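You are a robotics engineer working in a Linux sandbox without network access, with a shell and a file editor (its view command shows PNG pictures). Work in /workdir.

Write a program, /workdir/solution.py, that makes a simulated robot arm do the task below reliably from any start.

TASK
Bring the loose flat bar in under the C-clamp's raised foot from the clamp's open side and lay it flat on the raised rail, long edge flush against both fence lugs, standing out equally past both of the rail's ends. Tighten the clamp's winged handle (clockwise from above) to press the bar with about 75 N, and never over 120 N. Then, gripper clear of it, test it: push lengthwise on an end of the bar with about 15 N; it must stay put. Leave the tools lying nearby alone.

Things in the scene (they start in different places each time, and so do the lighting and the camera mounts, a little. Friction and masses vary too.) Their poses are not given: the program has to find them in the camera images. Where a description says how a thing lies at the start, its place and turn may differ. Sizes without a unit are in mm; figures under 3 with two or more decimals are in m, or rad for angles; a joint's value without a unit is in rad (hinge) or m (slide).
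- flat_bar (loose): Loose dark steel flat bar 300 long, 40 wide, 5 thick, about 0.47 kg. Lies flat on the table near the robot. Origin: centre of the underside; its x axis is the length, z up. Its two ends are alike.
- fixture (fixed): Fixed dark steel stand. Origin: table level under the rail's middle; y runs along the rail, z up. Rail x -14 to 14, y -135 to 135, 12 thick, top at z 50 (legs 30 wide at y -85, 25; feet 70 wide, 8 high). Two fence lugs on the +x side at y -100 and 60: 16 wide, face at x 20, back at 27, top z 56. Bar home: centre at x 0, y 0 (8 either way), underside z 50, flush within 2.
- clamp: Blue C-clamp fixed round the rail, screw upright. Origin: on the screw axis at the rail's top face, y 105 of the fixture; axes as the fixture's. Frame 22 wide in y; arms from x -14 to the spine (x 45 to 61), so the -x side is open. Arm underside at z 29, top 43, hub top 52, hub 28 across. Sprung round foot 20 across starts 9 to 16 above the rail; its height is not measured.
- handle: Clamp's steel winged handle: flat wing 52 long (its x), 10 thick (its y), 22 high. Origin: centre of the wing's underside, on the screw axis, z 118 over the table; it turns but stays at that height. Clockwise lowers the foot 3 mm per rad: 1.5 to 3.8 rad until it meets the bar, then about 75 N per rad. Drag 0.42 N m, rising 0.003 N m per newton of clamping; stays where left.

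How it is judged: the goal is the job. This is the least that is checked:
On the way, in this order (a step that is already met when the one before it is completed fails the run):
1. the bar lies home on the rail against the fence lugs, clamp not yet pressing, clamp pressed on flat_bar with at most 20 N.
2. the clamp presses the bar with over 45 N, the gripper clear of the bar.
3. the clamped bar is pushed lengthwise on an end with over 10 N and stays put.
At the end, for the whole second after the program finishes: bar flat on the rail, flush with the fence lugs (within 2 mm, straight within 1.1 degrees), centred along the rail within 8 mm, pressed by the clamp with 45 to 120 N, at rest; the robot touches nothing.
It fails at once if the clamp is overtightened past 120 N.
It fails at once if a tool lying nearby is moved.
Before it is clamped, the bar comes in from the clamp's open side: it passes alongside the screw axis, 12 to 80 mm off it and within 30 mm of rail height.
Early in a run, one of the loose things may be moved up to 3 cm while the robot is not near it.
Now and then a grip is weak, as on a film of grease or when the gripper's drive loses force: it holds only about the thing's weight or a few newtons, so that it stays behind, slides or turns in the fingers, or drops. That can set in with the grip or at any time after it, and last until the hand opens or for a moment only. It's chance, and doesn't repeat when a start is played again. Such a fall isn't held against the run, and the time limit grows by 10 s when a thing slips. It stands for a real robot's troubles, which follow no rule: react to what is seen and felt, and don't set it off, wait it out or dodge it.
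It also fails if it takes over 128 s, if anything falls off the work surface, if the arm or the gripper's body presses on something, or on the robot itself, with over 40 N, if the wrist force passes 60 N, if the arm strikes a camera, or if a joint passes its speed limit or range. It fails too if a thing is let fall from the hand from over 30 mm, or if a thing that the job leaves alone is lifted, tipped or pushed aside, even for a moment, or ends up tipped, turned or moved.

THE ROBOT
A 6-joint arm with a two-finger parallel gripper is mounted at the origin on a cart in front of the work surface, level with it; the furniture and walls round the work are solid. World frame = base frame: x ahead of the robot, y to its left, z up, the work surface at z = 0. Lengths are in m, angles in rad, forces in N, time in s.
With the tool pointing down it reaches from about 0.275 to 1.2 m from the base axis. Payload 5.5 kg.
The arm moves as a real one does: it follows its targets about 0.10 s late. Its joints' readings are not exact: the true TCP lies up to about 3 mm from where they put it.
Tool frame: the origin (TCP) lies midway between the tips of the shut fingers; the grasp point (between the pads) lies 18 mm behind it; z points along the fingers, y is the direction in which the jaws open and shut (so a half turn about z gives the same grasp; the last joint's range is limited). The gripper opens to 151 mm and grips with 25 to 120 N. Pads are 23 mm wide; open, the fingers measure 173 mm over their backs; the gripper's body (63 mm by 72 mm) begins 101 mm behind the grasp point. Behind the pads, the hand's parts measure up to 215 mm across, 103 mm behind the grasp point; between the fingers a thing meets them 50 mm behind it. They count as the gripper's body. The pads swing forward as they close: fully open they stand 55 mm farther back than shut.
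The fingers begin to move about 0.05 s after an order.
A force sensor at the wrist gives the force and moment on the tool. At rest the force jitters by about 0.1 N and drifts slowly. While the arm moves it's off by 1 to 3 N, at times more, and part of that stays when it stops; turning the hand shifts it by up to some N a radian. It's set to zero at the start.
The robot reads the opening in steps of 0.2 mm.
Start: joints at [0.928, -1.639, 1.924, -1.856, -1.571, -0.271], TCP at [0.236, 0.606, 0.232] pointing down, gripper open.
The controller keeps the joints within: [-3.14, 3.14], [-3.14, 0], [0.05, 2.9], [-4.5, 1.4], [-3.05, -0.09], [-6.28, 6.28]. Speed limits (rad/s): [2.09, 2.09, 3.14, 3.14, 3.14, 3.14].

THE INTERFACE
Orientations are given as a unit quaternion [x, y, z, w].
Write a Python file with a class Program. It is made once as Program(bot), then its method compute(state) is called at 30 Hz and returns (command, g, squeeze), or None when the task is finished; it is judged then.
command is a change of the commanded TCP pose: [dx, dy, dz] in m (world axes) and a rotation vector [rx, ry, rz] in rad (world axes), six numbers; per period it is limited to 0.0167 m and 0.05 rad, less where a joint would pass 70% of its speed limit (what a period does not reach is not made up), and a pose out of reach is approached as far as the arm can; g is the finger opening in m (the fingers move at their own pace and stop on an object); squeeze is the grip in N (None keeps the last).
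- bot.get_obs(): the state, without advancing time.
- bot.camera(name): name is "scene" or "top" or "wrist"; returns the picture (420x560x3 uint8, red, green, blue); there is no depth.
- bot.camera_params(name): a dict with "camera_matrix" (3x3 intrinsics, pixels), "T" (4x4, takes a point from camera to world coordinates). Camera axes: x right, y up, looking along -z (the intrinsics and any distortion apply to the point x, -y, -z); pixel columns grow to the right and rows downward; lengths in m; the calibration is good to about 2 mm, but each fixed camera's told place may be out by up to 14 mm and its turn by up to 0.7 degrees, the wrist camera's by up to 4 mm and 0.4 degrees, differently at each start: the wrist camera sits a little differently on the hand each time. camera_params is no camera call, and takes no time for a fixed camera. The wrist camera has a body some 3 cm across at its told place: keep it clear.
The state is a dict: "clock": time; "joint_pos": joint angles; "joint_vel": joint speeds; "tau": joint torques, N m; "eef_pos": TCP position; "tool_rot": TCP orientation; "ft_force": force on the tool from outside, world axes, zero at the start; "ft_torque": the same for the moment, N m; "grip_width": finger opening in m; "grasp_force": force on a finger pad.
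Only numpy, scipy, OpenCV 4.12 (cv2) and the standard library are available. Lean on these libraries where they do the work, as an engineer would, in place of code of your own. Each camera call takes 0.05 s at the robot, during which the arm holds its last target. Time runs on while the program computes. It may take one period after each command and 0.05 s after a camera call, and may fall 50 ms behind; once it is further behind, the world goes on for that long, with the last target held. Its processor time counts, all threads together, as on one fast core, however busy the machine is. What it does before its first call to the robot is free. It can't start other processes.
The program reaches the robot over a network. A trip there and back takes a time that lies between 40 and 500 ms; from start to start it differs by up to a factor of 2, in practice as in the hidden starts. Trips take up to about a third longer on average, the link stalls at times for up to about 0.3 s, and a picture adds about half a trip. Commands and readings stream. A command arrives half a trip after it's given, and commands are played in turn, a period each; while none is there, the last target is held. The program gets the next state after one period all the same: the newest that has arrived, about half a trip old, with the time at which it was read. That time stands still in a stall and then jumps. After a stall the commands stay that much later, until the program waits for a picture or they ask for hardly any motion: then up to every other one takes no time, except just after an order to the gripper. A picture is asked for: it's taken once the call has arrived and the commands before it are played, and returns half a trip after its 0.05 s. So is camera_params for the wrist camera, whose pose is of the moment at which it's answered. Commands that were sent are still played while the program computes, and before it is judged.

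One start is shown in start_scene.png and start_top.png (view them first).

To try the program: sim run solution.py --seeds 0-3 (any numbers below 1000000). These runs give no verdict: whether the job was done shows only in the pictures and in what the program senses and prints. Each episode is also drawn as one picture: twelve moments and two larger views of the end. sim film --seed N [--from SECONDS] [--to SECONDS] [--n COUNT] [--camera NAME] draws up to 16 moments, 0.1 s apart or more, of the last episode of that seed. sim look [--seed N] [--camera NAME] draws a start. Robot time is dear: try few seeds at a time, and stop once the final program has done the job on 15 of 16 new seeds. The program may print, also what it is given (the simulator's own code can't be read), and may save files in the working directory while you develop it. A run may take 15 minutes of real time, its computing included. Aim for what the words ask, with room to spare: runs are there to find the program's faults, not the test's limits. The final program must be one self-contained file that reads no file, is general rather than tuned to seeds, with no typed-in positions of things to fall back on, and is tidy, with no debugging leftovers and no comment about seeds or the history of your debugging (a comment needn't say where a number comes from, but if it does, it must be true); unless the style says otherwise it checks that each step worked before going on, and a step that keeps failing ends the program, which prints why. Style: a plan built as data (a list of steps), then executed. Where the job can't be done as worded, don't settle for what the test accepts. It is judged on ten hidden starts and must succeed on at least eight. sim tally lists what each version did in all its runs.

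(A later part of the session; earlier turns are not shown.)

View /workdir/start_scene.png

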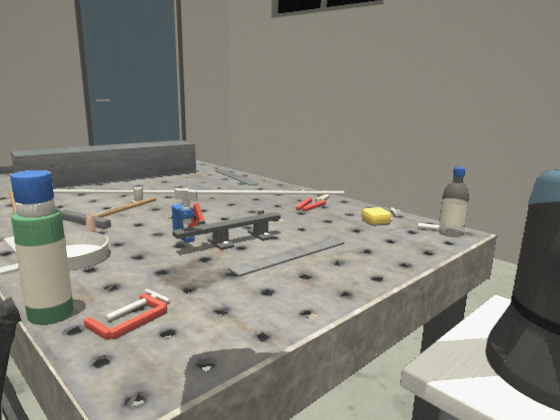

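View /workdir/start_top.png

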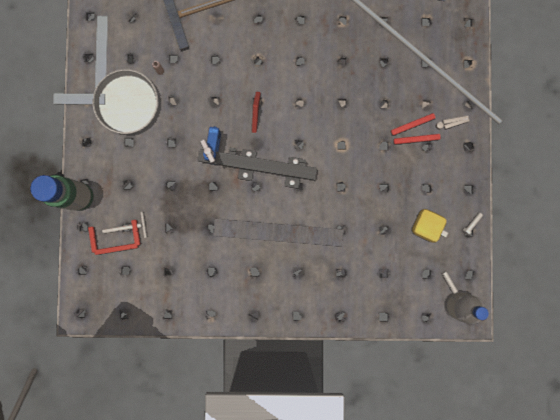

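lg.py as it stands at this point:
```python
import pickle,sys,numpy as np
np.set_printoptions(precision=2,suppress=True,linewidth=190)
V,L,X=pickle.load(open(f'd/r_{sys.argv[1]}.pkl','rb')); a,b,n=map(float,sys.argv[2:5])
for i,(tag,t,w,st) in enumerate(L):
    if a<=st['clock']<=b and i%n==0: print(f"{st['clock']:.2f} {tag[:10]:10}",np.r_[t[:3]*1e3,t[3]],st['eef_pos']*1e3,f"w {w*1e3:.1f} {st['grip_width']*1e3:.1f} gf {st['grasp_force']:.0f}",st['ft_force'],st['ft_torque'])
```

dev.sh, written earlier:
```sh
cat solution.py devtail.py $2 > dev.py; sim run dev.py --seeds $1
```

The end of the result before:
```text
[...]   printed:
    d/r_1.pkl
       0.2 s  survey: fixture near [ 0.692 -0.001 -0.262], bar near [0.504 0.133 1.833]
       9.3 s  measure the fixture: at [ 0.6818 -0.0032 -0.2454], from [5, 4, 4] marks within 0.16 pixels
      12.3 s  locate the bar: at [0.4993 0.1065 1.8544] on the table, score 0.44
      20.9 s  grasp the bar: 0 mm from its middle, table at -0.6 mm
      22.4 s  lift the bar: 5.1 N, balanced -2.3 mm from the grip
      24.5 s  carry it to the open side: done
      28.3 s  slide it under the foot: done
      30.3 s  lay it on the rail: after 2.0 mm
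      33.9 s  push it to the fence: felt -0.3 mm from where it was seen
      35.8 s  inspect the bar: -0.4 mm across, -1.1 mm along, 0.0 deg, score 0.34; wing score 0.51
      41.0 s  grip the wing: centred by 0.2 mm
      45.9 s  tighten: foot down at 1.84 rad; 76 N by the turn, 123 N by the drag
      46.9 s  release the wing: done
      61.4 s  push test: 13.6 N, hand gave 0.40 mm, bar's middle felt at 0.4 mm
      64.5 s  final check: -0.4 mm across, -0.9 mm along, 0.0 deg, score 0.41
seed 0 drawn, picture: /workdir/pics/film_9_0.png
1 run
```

```bash
cd /workdir; python3 -c "import matplotlib; print(matplotlib.__version__)"; python3 lg.py 1 39 47 3 | cut -c1-170; python3 - <<'E'
import pickle,numpy as np
V,L,X=pickle.load(open('/workdir/d/r_1.pkl','rb'))
for tag,t,w,st in L[::2]:
    if tag=='tighten': print(round(st['joint_pos'][5],2),st['joint_vel'][5].round(2),st['tau'][5].round(3),st['ft_torque'][2].round(3))
E
```

View /workdir/pics/film_9_0.png

```text
39.04 grip the w [707.33  98.65 121.41   1.71] [707.33  98.65 121.41] w 12.8 14.2 gf 0 [-1.35  0.04  0.04] [-0.03  0.05  0.01]
39.15 grip the w [707.33  98.65 121.41   1.71] [707.33  98.65 121.41] w 12.4 13.8 gf 0 [-1.51  0.06  0.13] [-0.03  0.07  0.02]
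39.24 grip the w [707.33  98.65 121.41   1.71] [707.33  98.64 121.42] w 12.0 13.4 gf 0 [-1.32 -0.1   0.37] [-0.02  0.07  0.  ]
39.35 grip the w [707.33  98.65 121.41   1.71] [707.33  98.65 121.41] w 11.6 12.8 gf 0 [-1.43 -0.12  0.18] [-0.02  0.06 -0.  ]
39.44 grip the w [707.33  98.65 121.41   1.71] [707.33  98.66 121.41] w 11.2 12.6 gf 0 [-1.32 -0.06  0.11] [-0.02  0.06  0.01]
39.55 grip the w [707.33  98.66 121.41   1.71] [707.34  98.66 121.41] w 10.8 12.0 gf 0 [-1.42 -0.09  0.13] [-0.01  0.06 -0.  ]
39.65 grip the w [707.33  98.66 121.42   1.71] [707.34  98.66 121.42] w 10.4 11.6 gf 0 [-1.54 -0.03  0.15] [-0.02  0.06  0.01]
39.74 grip the w [707.33  98.66 121.42   1.71] [707.33  98.65 121.41] w 10.0 11.3 gf 0 [-1.32 -0.03  0.16] [-0.    0.07  0.02]
39.84 grip the w [707.33  98.66 121.42   1.71] [707.32  98.66 121.41] w 9.6 10.9 gf 0 [-1.87 -0.07  0.51] [-0.03  0.24  0.01]
39.95 grip the w [707.27  98.65 121.41   1.71] [707.22  98.64 121.41] w 9.2 10.5 gf 1 [-3.83 -0.36  2.35] [-0.18  1.03 -0.02]
40.03 grip the w [707.21  98.64 121.43   1.71] [707.17  98.64 121.43] w 8.8 10.3 gf 3 [-4.57 -0.24  2.92] [-0.19  1.31 -0.05]
40.14 grip the w [707.17  98.63 121.45   1.71] [707.17  98.63 121.46] w 8.4 9.9 gf 6 [-4.86 -0.5   3.58] [-0.19  1.46 -0.11]
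40.25 grip the w [707.15  98.63 121.49   1.71] [707.16  98.62 121.5 ] w 8.0 9.5 gf 11 [-5.17 -0.43  4.53] [-0.18  1.53 -0.19]
40.34 grip the w [707.14  98.61 121.53   1.71] [707.15  98.61 121.53] w 0.0 9.3 gf 14 [-4.87 -0.48  4.11] [-0.16  1.41 -0.23]
40.44 grip the w [707.13  98.6  121.57   1.71] [707.14  98.59 121.59] w 0.0 9.1 gf 18 [-4.57 -0.45  4.03] [-0.15  1.3  -0.3 ]
40.54 grip the w [707.12  98.59 121.62   1.71] [707.13  98.58 121.63] w 0.0 8.7 gf 22 [-4.48 -0.37  4.15] [-0.15  1.24 -0.34]
40.64 grip the w [707.13  98.57 121.75   1.71] [707.26  98.55 121.89] w 0.0 5.6 gf 64 [-12.44  -0.16  22.54] [ 0.09  4.52 -0.29]
40.75 grip the w [707.15  98.56 122.05   1.71] [707.21  98.54 122.17] w 0.0 4.7 gf 93 [-9.36 -0.32 12.96] [-0.09  3.18 -0.34]
40.85 grip the w [707.15  98.54 122.18   1.71] [707.2   98.53 122.19] w 0.0 4.7 gf 93 [-8.84 -0.08 11.92] [-0.09  2.94 -0.34]
40.94 grip the w [707.15  98.53 122.23   1.71] [707.2   98.51 122.21] w 0.0 4.7 gf 93 [-8.24 -0.11 10.94] [-0.07  2.69 -0.33]
41.04 tighten    [707.14  98.52 122.27   1.7 ] [707.16  98.52 122.27] w 0.0 4.7 gf 93 [-5.85  0.03  6.6 ] [-0.12  1.74 -0.36]
41.14 tighten    [707.13  98.52 122.3    1.66] [707.14  98.52 122.3 ] w 0.0 4.7 gf 93 [-4.25 -0.07  3.84] [-0.08  1.1  -0.36]
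41.24 tighten    [707.12  98.52 122.32   1.59] [707.12  98.52 122.32] w 0.0 4.7 gf 93 [-3.31  0.09  2.74] [-0.06  0.8  -0.34]
41.35 tighten    [707.11  98.51 122.33   1.52] [707.11  98.51 122.32] w 0.0 4.7 gf 92 [-2.79  0.02  1.72] [-0.05  0.64 -0.19]
41.45 tighten    [707.1   98.51 122.33   1.45] [707.1   98.52 122.33] w 0.0 4.7 gf 93 [-1.93 -0.79  0.8 ] [-0.13  0.55  0.43]
41.54 tighten    [707.09  98.51 122.34   1.38] [707.07  98.52 122.35] w 0.0 4.7 gf 92 [-2.87 -0.86  1.94] [-0.17  0.63  0.43]
41.65 tighten    [707.05  98.51 122.34   1.31] [707.01  98.51 122.33] w 0.0 4.7 gf 93 [-3.73 -0.86  1.31] [-0.18  0.88  0.43]
41.74 tighten    [707.    98.5  122.35   1.24] [706.96  98.5  122.34] w 0.0 4.7 gf 93 [-3.05 -0.22  2.67] [-0.19  1.13  0.43]
41.83 tighten    [706.94  98.5  122.35   1.17] [706.91  98.5  122.32] w 0.0 4.7 gf 93 [-5.03 -1.07  2.54] [-0.19  1.35  0.43]
41.93 tighten    [706.89  98.51 122.36   1.1 ] [706.85  98.52 122.34] w 0.0 4.7 gf 93 [-3.86 -0.75  3.54] [-0.15  1.49  0.44]
42.04 tighten    [706.83  98.51 122.35   1.03] [706.79  98.53 122.34] w 0.0 4.7 gf 93 [-3.83 -0.5   3.14] [-0.07  1.61  0.44]
42.14 tighten    [706.76  98.53 122.35   0.96] [706.71  98.54 122.33] w 0.0 4.7 gf 93 [-4.15 -0.31  3.25] [-0.02  1.65  0.44]
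42.24 tighten    [706.7   98.55 122.36   0.89] [706.66  98.56 122.34] w 0.0 4.7 gf 93 [-3.04  0.36  4.18] [0.05 1.67 0.45]
42.34 tighten    [706.64  98.56 122.36   0.82] [706.59  98.58 122.33] w 0.0 4.7 gf 93 [-3.52 -0.19  3.64] [0.13 1.68 0.43]
42.42 tighten    [706.58  98.59 122.35   0.75] [706.54  98.61 122.33] w 0.0 4.7 gf 93 [-3.9   0.28  3.54] [0.18 1.64 0.44]
42.54 tighten    [706.51  98.62 122.35   0.68] [706.47  98.65 122.34] w 0.0 4.7 gf 93 [-4.6   0.12  3.51] [0.28 1.63 0.43]
42.65 tighten    [706.45  98.66 122.35   0.61] [706.39  98.7  122.33] w 0.0 4.7 gf 93 [-2.79 -0.04  3.55] [0.39 1.57 0.43]
42.74 tighten    [706.39  98.71 122.36   0.54] [706.34  98.75 122.33] w 0.0 4.7 gf 93 [-2.82  0.7   3.43] [0.5  1.55 0.42]
42.85 tighten    [706.34  98.76 122.35   0.47] [706.28  98.81 122.33] w 0.0 4.7 gf 93 [-2.4   1.83  3.07] [0.63 1.46 0.43]
42.94 tighten    [706.28  98.83 122.35   0.4 ] [706.23  98.89 122.34] w 0.0 4.7 gf 93 [-2.94  1.98  2.47] [0.74 1.38 0.43]
43.05 tighten    [706.23  98.9  122.35   0.33] [706.19  98.95 122.34] w 0.0 4.7 gf 93 [-1.67  2.62  3.09] [0.86 1.32 0.43]
43.13 tighten    [706.18  98.96 122.35   0.26] [706.14  99.   122.33] w 0.0 4.7 gf 93 [-2.36  1.72  2.62] [0.89 1.24 0.45]
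43.24 tighten    [706.14  99.02 122.35   0.19] [706.1   99.07 122.34] w 0.0 4.7 gf 93 [-2.1   1.72  3.21] [0.9  1.14 0.42]
43.34 tighten    [706.1   99.08 122.35   0.12] [706.05  99.14 122.33] w 0.0 4.7 gf 93 [-1.54  1.35  2.67] [0.9  1.01 0.41]
43.45 tighten    [706.06  99.15 122.35   0.05] [706.03  99.2  122.34] w 0.0 4.7 gf 93 [-0.62  1.49  1.92] [0.87 0.89 0.41]
43.54 tighten    [706.04  99.21 122.35  -0.02] [706.    99.26 122.35] w 0.0 4.7 gf 93 [-0.57  1.29  1.52] [0.9  0.77 0.4 ]
43.63 tighten    [706.01  99.27 122.35  -0.09] [705.98  99.33 122.35] w 0.0 4.7 gf 93 [0.49 0.74 1.77] [0.92 0.63 0.42]
43.74 tighten    [705.99  99.34 122.35  -0.16] [705.96  99.41 122.35] w 0.0 4.7 gf 92 [0.06 1.15 1.55] [0.96 0.54 0.42]
43.85 tighten    [705.97  99.41 122.36  -0.23] [705.94  99.48 122.34] w 0.0 4.7 gf 92 [0.46 0.73 1.43] [0.98 0.4  0.41]
43.88 tighten    [705.97  99.46 122.35  -0.3 ] [705.94  99.5  122.34] w 0.0 4.7 gf 92 [1.43 0.1  1.5 ] [0.98 0.36 0.39]
44.04 tighten    [705.96  99.53 122.35  -0.37] [705.93  99.61 122.34] w 0.0 4.7 gf 92 [1.35 0.11 1.36] [1.   0.13 0.42]
44.15 tighten    [705.96  99.6  122.35  -0.44] [705.94  99.66 122.35] w 0.0 4.7 gf 92 [1.75 0.78 0.65] [0.99 0.06 0.4 ]
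44.25 tighten    [705.96  99.65 122.35  -0.51] [705.94  99.7  122.34] w 0.0 4.7 gf 92 [ 2.71  0.55 -0.03] [ 1.   -0.04  0.44]
44.35 tighten    [705.96  99.71 122.35  -0.58] [705.95  99.76 122.35] w 0.0 4.7 gf 92 [ 0.94  0.41 -0.88] [ 1.07 -0.15  0.44]
44.44 tighten    [705.97  99.77 122.35  -0.65] [705.95  99.82 122.35] w 0.0 4.7 gf 92 [ 1.69  2.42 -0.4 ] [ 1.05 -0.25  0.45]
44.54 tighten    [705.99  99.84 122.35  -0.72] [705.98  99.9  122.36] w 0.0 4.7 gf 92 [ 3.1  -0.18 -0.5 ] [ 1.02 -0.41  0.49]
44.64 tighten    [706.01  99.9  122.35  -0.79] [706.    99.96 122.36] w 0.0 4.7 gf 92 [ 3.54 -1.25 -0.76] [ 1.03 -0.52  0.5 ]
44.75 tighten    [706.03  99.96 122.35  -0.86] [706.03 100.03 122.36] w 0.0 4.7 gf 93 [ 3.05 -0.3  -2.17] [ 1.07 -0.66  0.54]
44.84 tighten    [706.06 100.02 122.35  -0.93] [706.05 100.08 122.36] w 0.0 4.7 gf 93 [ 3.24  0.26 -1.98] [ 1.06 -0.82  0.55]
44.95 tighten    [706.09 100.08 122.34  -1.  ] [706.09 100.14 122.36] w 0.0 4.7 gf 93 [ 4.38 -0.17 -2.69] [ 1.02 -0.96  0.59]
45.02 tighten    [706.12 100.13 122.35  -1.05] [706.12 100.18 122.36] w 0.0 4.7 gf 93 [ 4.51 -0.57 -1.18] [ 0.99 -1.05  0.59]
45.14 tighten    [706.16 100.19 122.35  -1.07] [706.17 100.25 122.37] w 0.0 4.7 gf 93 [ 3.41 -1.57 -1.45] [ 0.95 -1.19  0.63]
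45.24 tighten    [706.21 100.24 122.36  -1.08] [706.22 100.3  122.37] w 0.0 4.7 gf 93 [ 3.85 -2.03 -1.88] [ 0.88 -1.3   0.66]
45.35 tighten    [706.25 100.29 122.35  -1.1 ] [706.26 100.36 122.36] w 0.0 4.7 gf 93 [ 5.02 -1.96 -2.48] [ 0.81 -1.43  0.68]
45.44 tighten    [706.3  100.34 122.35  -1.11] [706.31 100.4  122.38] w 0.0 4.7 gf 93 [ 4.41 -2.19 -3.21] [ 0.76 -1.49  0.68]
45.54 tighten    [706.34 100.37 122.35  -1.11] [706.35 100.42 122.37] w 0.0 4.7 gf 93 [ 4.35 -2.88 -3.19] [ 0.62 -1.45  0.7 ]
45.64 tighten    [706.38 100.4  122.35  -1.12] [706.37 100.44 122.38] w 0.0 4.7 gf 93 [ 4.1  -2.24 -2.67] [ 0.49 -1.32  0.73]
45.73 tighten    [706.4  100.42 122.35  -1.12] [706.39 100.46 122.37] w 0.0 4.7 gf 93 [ 3.64 -2.63 -2.04] [ 0.37 -1.17  0.71]
45.84 tighten    [706.42 100.44 122.35  -1.13] [706.42 100.48 122.38] w 0.0 4.7 gf 93 [ 3.17 -3.34 -1.59] [ 0.23 -0.97  0.73]
45.94 release th [706.43 100.44 122.36  -1.13] [706.44 100.5  122.38] w 30.0 4.7 gf 93 [ 2.82 -3.46 -1.8 ] [ 0.11 -0.78  0.73]
46.05 release th [706.43 100.44 122.36  -1.13] [706.45 100.5  122.37] w 30.0 4.7 gf 93 [ 2.39 -4.05 -1.34] [ 0.03 -0.64  0.74]
46.14 release th [706.43 100.44 122.36  -1.13] [706.45 100.51 122.35] w 30.0 4.7 gf 93 [ 1.98 -3.74 -0.82] [-0.07 -0.51  0.74]
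46.25 release th [706.43 100.44 122.36  -1.13] [706.47 100.51 122.36] w 30.0 4.7 gf 93 [ 1.91 -4.15 -0.7 ] [-0.09 -0.43  0.73]
46.34 release th [706.43 100.44 122.36  -1.13] [706.14 100.57 121.89] w 30.0 14.9 gf 0 [ 0.99 -4.57 -0.48] [-0.15 -0.11 -0.05]
46.43 release th [706.43 100.44 123.05  -1.13] [706.4  100.47 122.29] w 30.0 29.1 gf 0 [ 1.14 -4.53 -0.08] [-0.17 -0.03 -0.03]
46.55 release th [706.43 100.44 131.8   -1.13] [706.43 100.45 122.35] w 30.0 30.1 gf 0 [ 1.03 -4.63  0.18] [-0.18 -0.02 -0.05]
46.64 release th [706.43 100.44 146.18  -1.13] [706.43 100.46 122.36] w 30.0 30.1 gf 0 [ 0.93 -4.95  0.01] [-0.16 -0.01 -0.05]
46.74 release th [706.43 100.44 160.55  -1.13] [706.42 100.45 122.36] w 30.0 30.1 gf 0 [ 0.79 -5.   -0.14] [-0.17 -0.01 -0.03]
46.83 release th [706.43 100.44 169.31  -1.13] [706.3  100.45 122.68] w 30.0 30.1 gf 0 [ 0.59 -4.73 -0.92] [-0.17 -0.03 -0.06]
46.94 push test  [705.79  97.85 170.17  -1.14] [706.02 100.47 128.65] w 0.0 30.1 gf 0 [ 1.   -4.01 -2.23] [-0.17 -0.02 -0.04]
-1.82 -0.0 -0.363 -0.338
-1.82 -0.0 -0.357 -0.357
-1.82 -0.0 -0.361 -0.357
-1.82 0.0 -0.356 -0.354
-1.82 -0.0 -0.356 -0.348
-1.82 0.09 1.091 -0.187
-1.81 0.23 1.759 0.231
-1.79 0.4 2.174 0.44
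-1.75 0.6 1.445 0.433
-1.71 0.67 0.6 0.424
-1.65 0.69 0.349 0.427
-1.61 0.69 0.29 0.433
-1.57 0.7 0.272 0.424
-1.53 0.7 0.272 0.448
-1.48 0.7 0.264 0.437
-1.43 0.7 0.267 0.446
-1.37 0.7 0.27 0.443
-1.33 0.7 0.268 0.44
-1.28 0.7 0.267 0.425
-1.23 0.7 0.271 0.439
-1.19 0.7 0.269 0.435
-1.15 0.7 0.264 0.432
-1.11 0.7 0.27 0.432
-1.05 0.7 0.265 0.429
-1.0 0.7 0.272 0.442
-0.96 0.7 0.26 0.428
-0.91 0.7 0.267 0.421
-0.86 0.7 0.264 0.419
-0.82 0.7 0.27 0.419
-0.77 0.7 0.277 0.431
-0.73 0.7 0.274 0.418
-0.69 0.7 0.27 0.428
-0.64 0.7 0.274 0.449
-0.59 0.7 0.273 0.41
-0.54 0.7 0.271 0.423
-0.49 0.7 0.267 0.406
-0.44 0.7 0.267 0.426
-0.4 0.7 0.269 0.409
-0.35 0.7 0.266 0.398
-0.31 0.7 0.268 0.425
-0.26 0.7 0.274 0.406
-0.21 0.7 0.27 0.421
-0.17 0.7 0.272 0.422
-0.13 0.7 0.269 0.407
-0.12 0.7 0.267 0.392
-0.02 0.7 0.269 0.391
0.01 0.6 -3.544 0.381
0.04 0.19 1.398 0.402
0.06 0.47 3.004 0.412
0.1 0.63 1.099 0.43
0.15 0.68 0.504 0.441
0.18 0.69 0.409 0.456
0.24 0.7 0.371 0.472
0.28 0.7 0.371 0.49
0.33 0.7 0.377 0.52
0.38 0.7 0.4 0.526
0.43 0.7 0.419 0.535
0.48 0.7 0.432 0.538
0.5 0.7 0.448 0.567
0.57 0.7 0.47 0.593
0.6 0.7 0.485 0.589
0.66 0.7 0.495 0.622
0.7 0.7 0.521 0.63
0.76 0.7 0.535 0.642
0.8 0.7 0.556 0.663
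0.85 0.69 0.316 0.679
0.89 0.59 -1.078 0.691
0.92 0.41 -1.113 0.685
0.95 0.28 -0.374 0.7
0.96 0.18 -0.453 0.711
0.97 0.15 0.873 0.723
0.98 0.16 0.774 0.714
0.99 0.13 0.417 0.716
1.0 0.08 0.075 0.715
Traceback (most recent call last):
  File "<string>", line 1, in <module>
    import matplotlib; print(matplotlib.__version__)
    ^^^^^^^^^^^^^^^^^
ModuleNotFoundError: No module named 'matplotlib'
```

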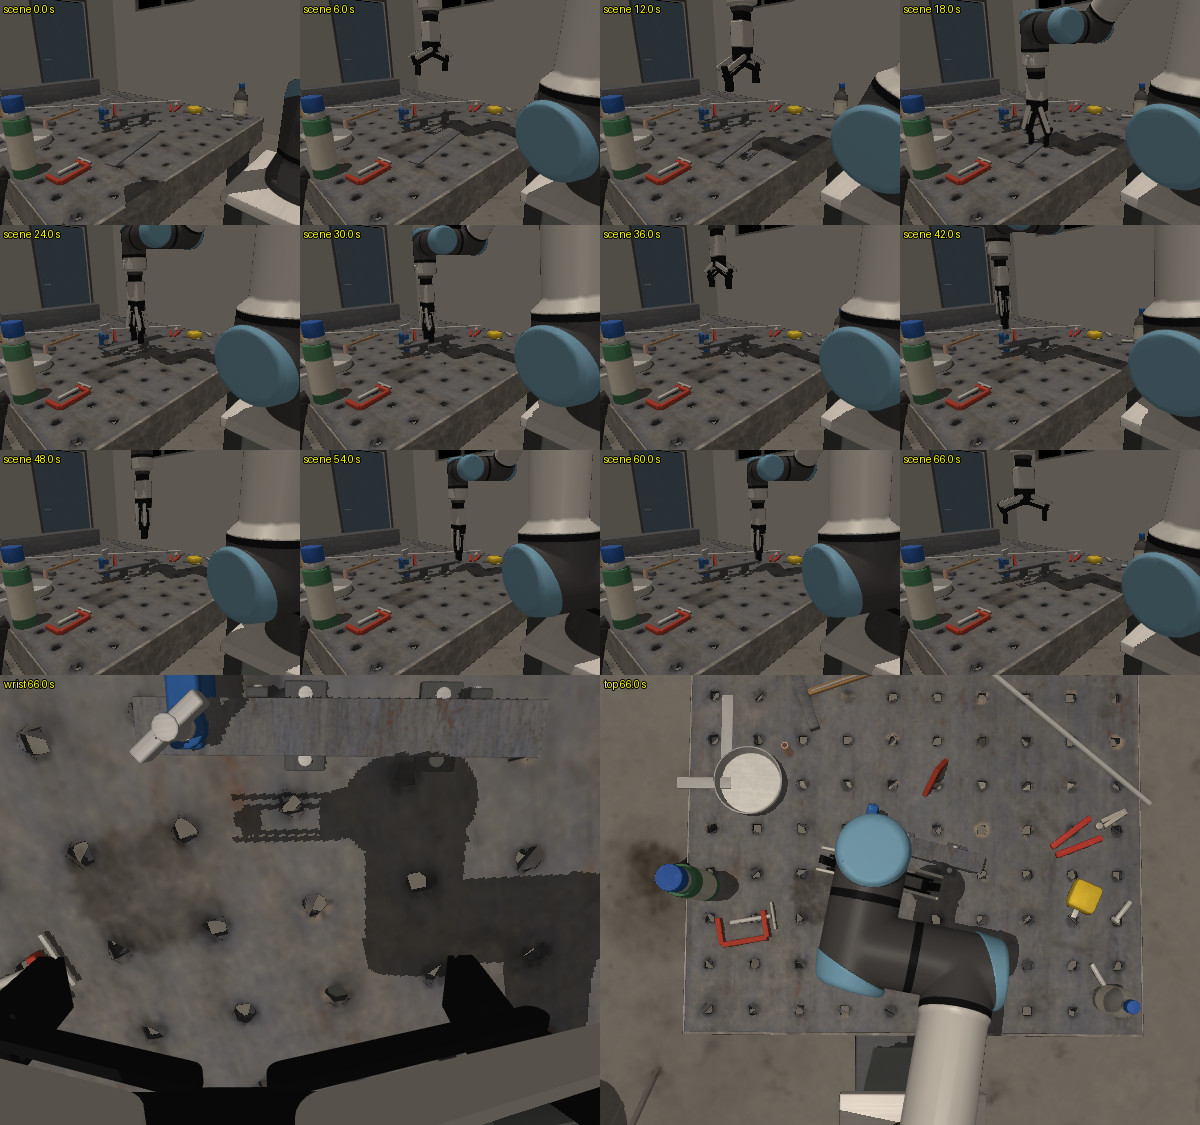

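```bash
cd /workdir; cat > exp1.py <<'E'

CLAMP_FORCE=55.
def wiggle(self):
    h=self.hand
    for d,n in ((1,105),(-1,105)):
        for i in range(n): yield h.yielding(self.empty_load[:3],h.target[3]+d*0.35*DT)
        for i in range(20): yield h.yielding(self.empty_load[:3],h.target[3])
PLAN[12:]=[Step('wiggle',wiggle,None),PLAN[12]]
E
bash dev.sh 1 exp1.py;  python3 - <<'E'
import pickle,numpy as np
V,L,X=pickle.load(open('/workdir/d/r_2.pkl','rb'))
for tag,t,w,st in L[::5]:
    if tag in('tighten','wiggle'): print(tag,round(st['joint_pos'][5],2),st['joint_vel'][5].round(2),st['tau'][5].round(3),st['ft_torque'][2].round(3),st['ft_force'].round(1))
E
```

```text
seed 1: ran (56.64 s, 0.6 s of it while the program computed)
  peaks (forces smoothed over 0.04 s; joint_speed as a share of its limit): {'wrist_N': 22.74, 'joint_speed': 0.48}
  printed:
    d/r_2.pkl
       0.1 s  survey: fixture near [0.676 0.101 0.236], bar near [0.419 0.119 2.147]
       8.8 s  measure the fixture: at [0.6837 0.0792 0.2264], from [5, 4, 4] marks within 0.23 pixels
      11.6 s  locate the bar: at [0.4527 0.0853 2.1511] on the table, score 0.41
      19.6 s  grasp the bar: 0 mm from its middle, table at -0.7 mm
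      21.1 s  lift the bar: 4.7 N, balanced -2.0 mm from the grip
      23.2 s  carry it to the open side: done
      26.7 s  slide it under the foot: done
      28.3 s  lay it on the rail: after 1.9 mm
      31.7 s  push it to the fence: felt 0.4 mm from where it was seen
      33.6 s  inspect the bar: -0.2 mm across, -0.3 mm along, -0.5 deg, score 0.40; wing score 0.44
      39.4 s  grip the wing: centred by 0.6 mm
      45.9 s  tighten: foot down at 3.30 rad; 56 N by the turn, 85 N by the drag
      54.2 s  wiggle: done
      55.1 s  release the wing: done
seed 1 drawn, picture: /workdir/pics/film_10_1.png
1 run
tighten -0.62 -0.0 -0.4 -0.411 [-3.2 -0.2  3.5]
tighten -0.62 0.01 0.002 -0.392 [-2.2 -0.2  2. ]
tighten -0.59 0.38 2.21 0.427 [-1.8  0.1  1.8]
tighten -0.55 0.58 1.607 0.432 [-2.7 -0.   1.1]
tighten -0.41 0.28 3.177 0.438 [-3.1  0.6  0.7]
tighten -0.32 0.68 0.516 0.426 [-2.   1.5  1.4]
tighten -0.21 0.7 0.278 0.423 [-2.3  1.5  0.9]
tighten -0.09 0.7 0.267 0.424 [-2.5  1.9  0.2]
tighten 0.03 0.7 0.267 0.399 [-2.4  3.5  0.7]
tighten 0.15 0.7 0.268 0.398 [-2.4  2.7  1. ]
tighten 0.26 0.7 0.267 0.417 [-1.9  3.6  0.5]
tighten 0.38 0.7 0.263 0.413 [-1.1  3.5 -0.8]
tighten 0.49 0.7 0.268 0.385 [-1.4  3.5 -0.5]
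tighten 0.62 0.7 0.264 0.397 [-0.3  3.5 -1.9]
tighten 0.73 0.7 0.27 0.402 [-0.2  4.  -2.1]
tighten 0.85 0.7 0.269 0.372 [ 0.3  4.1 -2.1]
tighten 0.97 0.7 0.265 0.381 [-0.3  3.3 -2.5]
tighten 1.08 0.7 0.267 0.39 [ 2.   3.7 -2.2]
tighten 1.2 0.7 0.267 0.381 [ 0.9  3.6 -3.2]
tighten 1.32 0.7 0.264 0.37 [ 1.4  3.3 -3.2]
tighten 1.43 0.7 0.273 0.361 [ 1.8  3.5 -3.8]
tighten 1.55 0.7 0.273 0.363 [ 1.6  3.4 -3.8]
tighten 1.67 0.7 0.269 0.368 [ 1.   3.7 -4.1]
tighten 1.78 0.7 0.272 0.362 [ 2.6  2.5 -3.8]
tighten 1.89 0.7 0.266 0.372 [ 1.8  2.4 -3.5]
tighten 2.02 0.7 0.262 0.365 [ 2.4  2.2 -3.1]
tighten 2.13 0.7 0.269 0.369 [ 2.4  2.2 -2.6]
tighten 2.25 0.7 0.26 0.362 [ 2.3  2.  -2.5]
tighten 2.36 0.7 0.269 0.36 [ 2.3  0.9 -2.9]
tighten 2.48 0.7 0.255 0.378 [ 0.7  0.8 -2.7]
tighten 2.59 0.69 0.263 0.35 [ 2.5  0.7 -2.6]
tighten 2.71 0.69 0.269 0.381 [ 1.9  0.7 -1.9]
tighten 2.83 0.69 0.274 0.377 [ 2.   0.5 -2.4]
tighten 2.95 0.69 0.319 0.437 [ 1.3  0.1 -2. ]
tighten 3.07 0.69 0.355 0.476 [ 0.5  0.2 -0.6]
tighten 3.18 0.7 0.401 0.507 [0.8 0.7 0.2]
tighten 3.3 0.67 -0.142 0.558 [-0.8 -0.7  1.1]
tighten 3.38 0.23 -1.168 0.577 [ 0.4 -0.8  1. ]
tighten 3.4 0.07 0.695 0.603 [-0.2  0.2  0.6]
wiggle 3.41 0.07 0.148 0.611 [0.  1.  0.7]
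wiggle 3.42 0.06 0.684 0.605 [0.  2.  0.2]
wiggle 3.41 -0.24 -1.099 0.056 [-0.   1.8  0.2]
wiggle 3.36 -0.34 -0.296 -0.365 [-0.5  3.6  0.1]
wiggle 3.3 -0.35 -0.259 -0.37 [-0.3  3.5  0.4]
wiggle 3.24 -0.35 -0.26 -0.403 [0.3 3.3 0. ]
wiggle 3.19 -0.35 -0.281 -0.414 [-0.5  5.4  0.3]
wiggle 3.13 -0.35 -0.281 -0.407 [ 0.1  5.5 -0.2]
wiggle 3.07 -0.35 -0.297 -0.42 [-0.4  5.6  0.6]
wiggle 3.01 -0.35 -0.304 -0.424 [-0.4  4.8  0.9]
wiggle 2.95 -0.35 -0.315 -0.454 [-0.4  4.6  0.4]
wiggle 2.89 -0.35 -0.332 -0.449 [-1.   6.1  1. ]
wiggle 2.84 -0.35 -0.341 -0.464 [-0.5  4.6  0.6]
wiggle 2.78 -0.35 -0.356 -0.476 [-0.9  4.2  0.4]
wiggle 2.72 -0.35 -0.352 -0.479 [-1.6  4.6  0.9]
wiggle 2.66 -0.35 -0.361 -0.504 [-2.2  4.7  1. ]
wiggle 2.6 -0.35 -0.351 -0.494 [-2.2  4.1  1.1]
wiggle 2.55 -0.35 -0.359 -0.497 [-1.3  5.   1. ]
wiggle 2.49 -0.35 -0.35 -0.486 [-2.5  4.4  1.2]
wiggle 2.43 -0.35 -0.352 -0.479 [-2.2  4.1  1.4]
wiggle 2.37 -0.35 -0.355 -0.472 [-2.9  4.5  1.4]
wiggle 2.32 -0.35 -0.358 -0.488 [-2.5  3.9  1. ]
wiggle 2.25 -0.35 -0.36 -0.484 [-4.1  4.2  1.1]
wiggle 2.21 -0.1 0.823 -0.461 [-3.2  3.5  1.4]
wiggle 2.2 -0.0 -0.39 -0.483 [-2.6  3.5  1.1]
wiggle 2.2 -0.0 -0.426 -0.478 [-2.1  3.3  0.7]
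wiggle 2.2 0.0 -0.421 -0.493 [-1.9  3.1  0.5]
wiggle 2.23 0.31 0.806 0.377 [-1.8  2.5  0.5]
wiggle 2.29 0.35 0.352 0.373 [0.2 2.4 0.3]
wiggle 2.35 0.35 0.337 0.359 [-0.6  1.9 -0.6]
wiggle 2.41 0.35 0.336 0.365 [ 0.5  2.6 -0.5]
wiggle 2.46 0.35 0.339 0.37 [-0.   1.9 -0.8]
wiggle 2.52 0.35 0.342 0.37 [-0.   2.3 -1.9]
wiggle 2.58 0.35 0.343 0.369 [-0.1  1.7 -0.4]
wiggle 2.64 0.35 0.342 0.369 [-0.2  1.9 -0.4]
wiggle 2.7 0.35 0.333 0.377 [ 0.5  2.9 -0.7]
wiggle 2.75 0.35 0.336 0.359 [-0.3  1.8 -0.9]
wiggle 2.81 0.35 0.343 0.358 [-0.2  1.4 -0.8]
wiggle 2.87 0.35 0.36 0.403 [-0.2  1.8 -0.8]
wiggle 2.93 0.35 0.389 0.419 [-0.4  2.3 -0.2]
wiggle 2.98 0.35 0.406 0.441 [-0.6  1.1 -0.2]
wiggle 3.05 0.35 0.427 0.453 [-0.1  1.9 -0.4]
wiggle 3.1 0.35 0.447 0.477 [0.4 1.9 0.1]
wiggle 3.16 0.35 0.471 0.493 [ 0.   1.9 -0.2]
wiggle 3.22 0.35 0.496 0.524 [-0.2  1.2  0.1]
wiggle 3.28 0.35 0.506 0.561 [-0.5  1.2  0.7]
wiggle 3.33 0.35 0.53 0.568 [-0.3  0.9  0.3]
wiggle 3.4 0.35 0.552 0.585 [-0.3  1.3  0.3]
wiggle 3.43 0.03 0.228 0.6 [-0.1  1.   0.5]
wiggle 3.43 0.0 0.631 0.608 [-0.   1.5  0.5]
```

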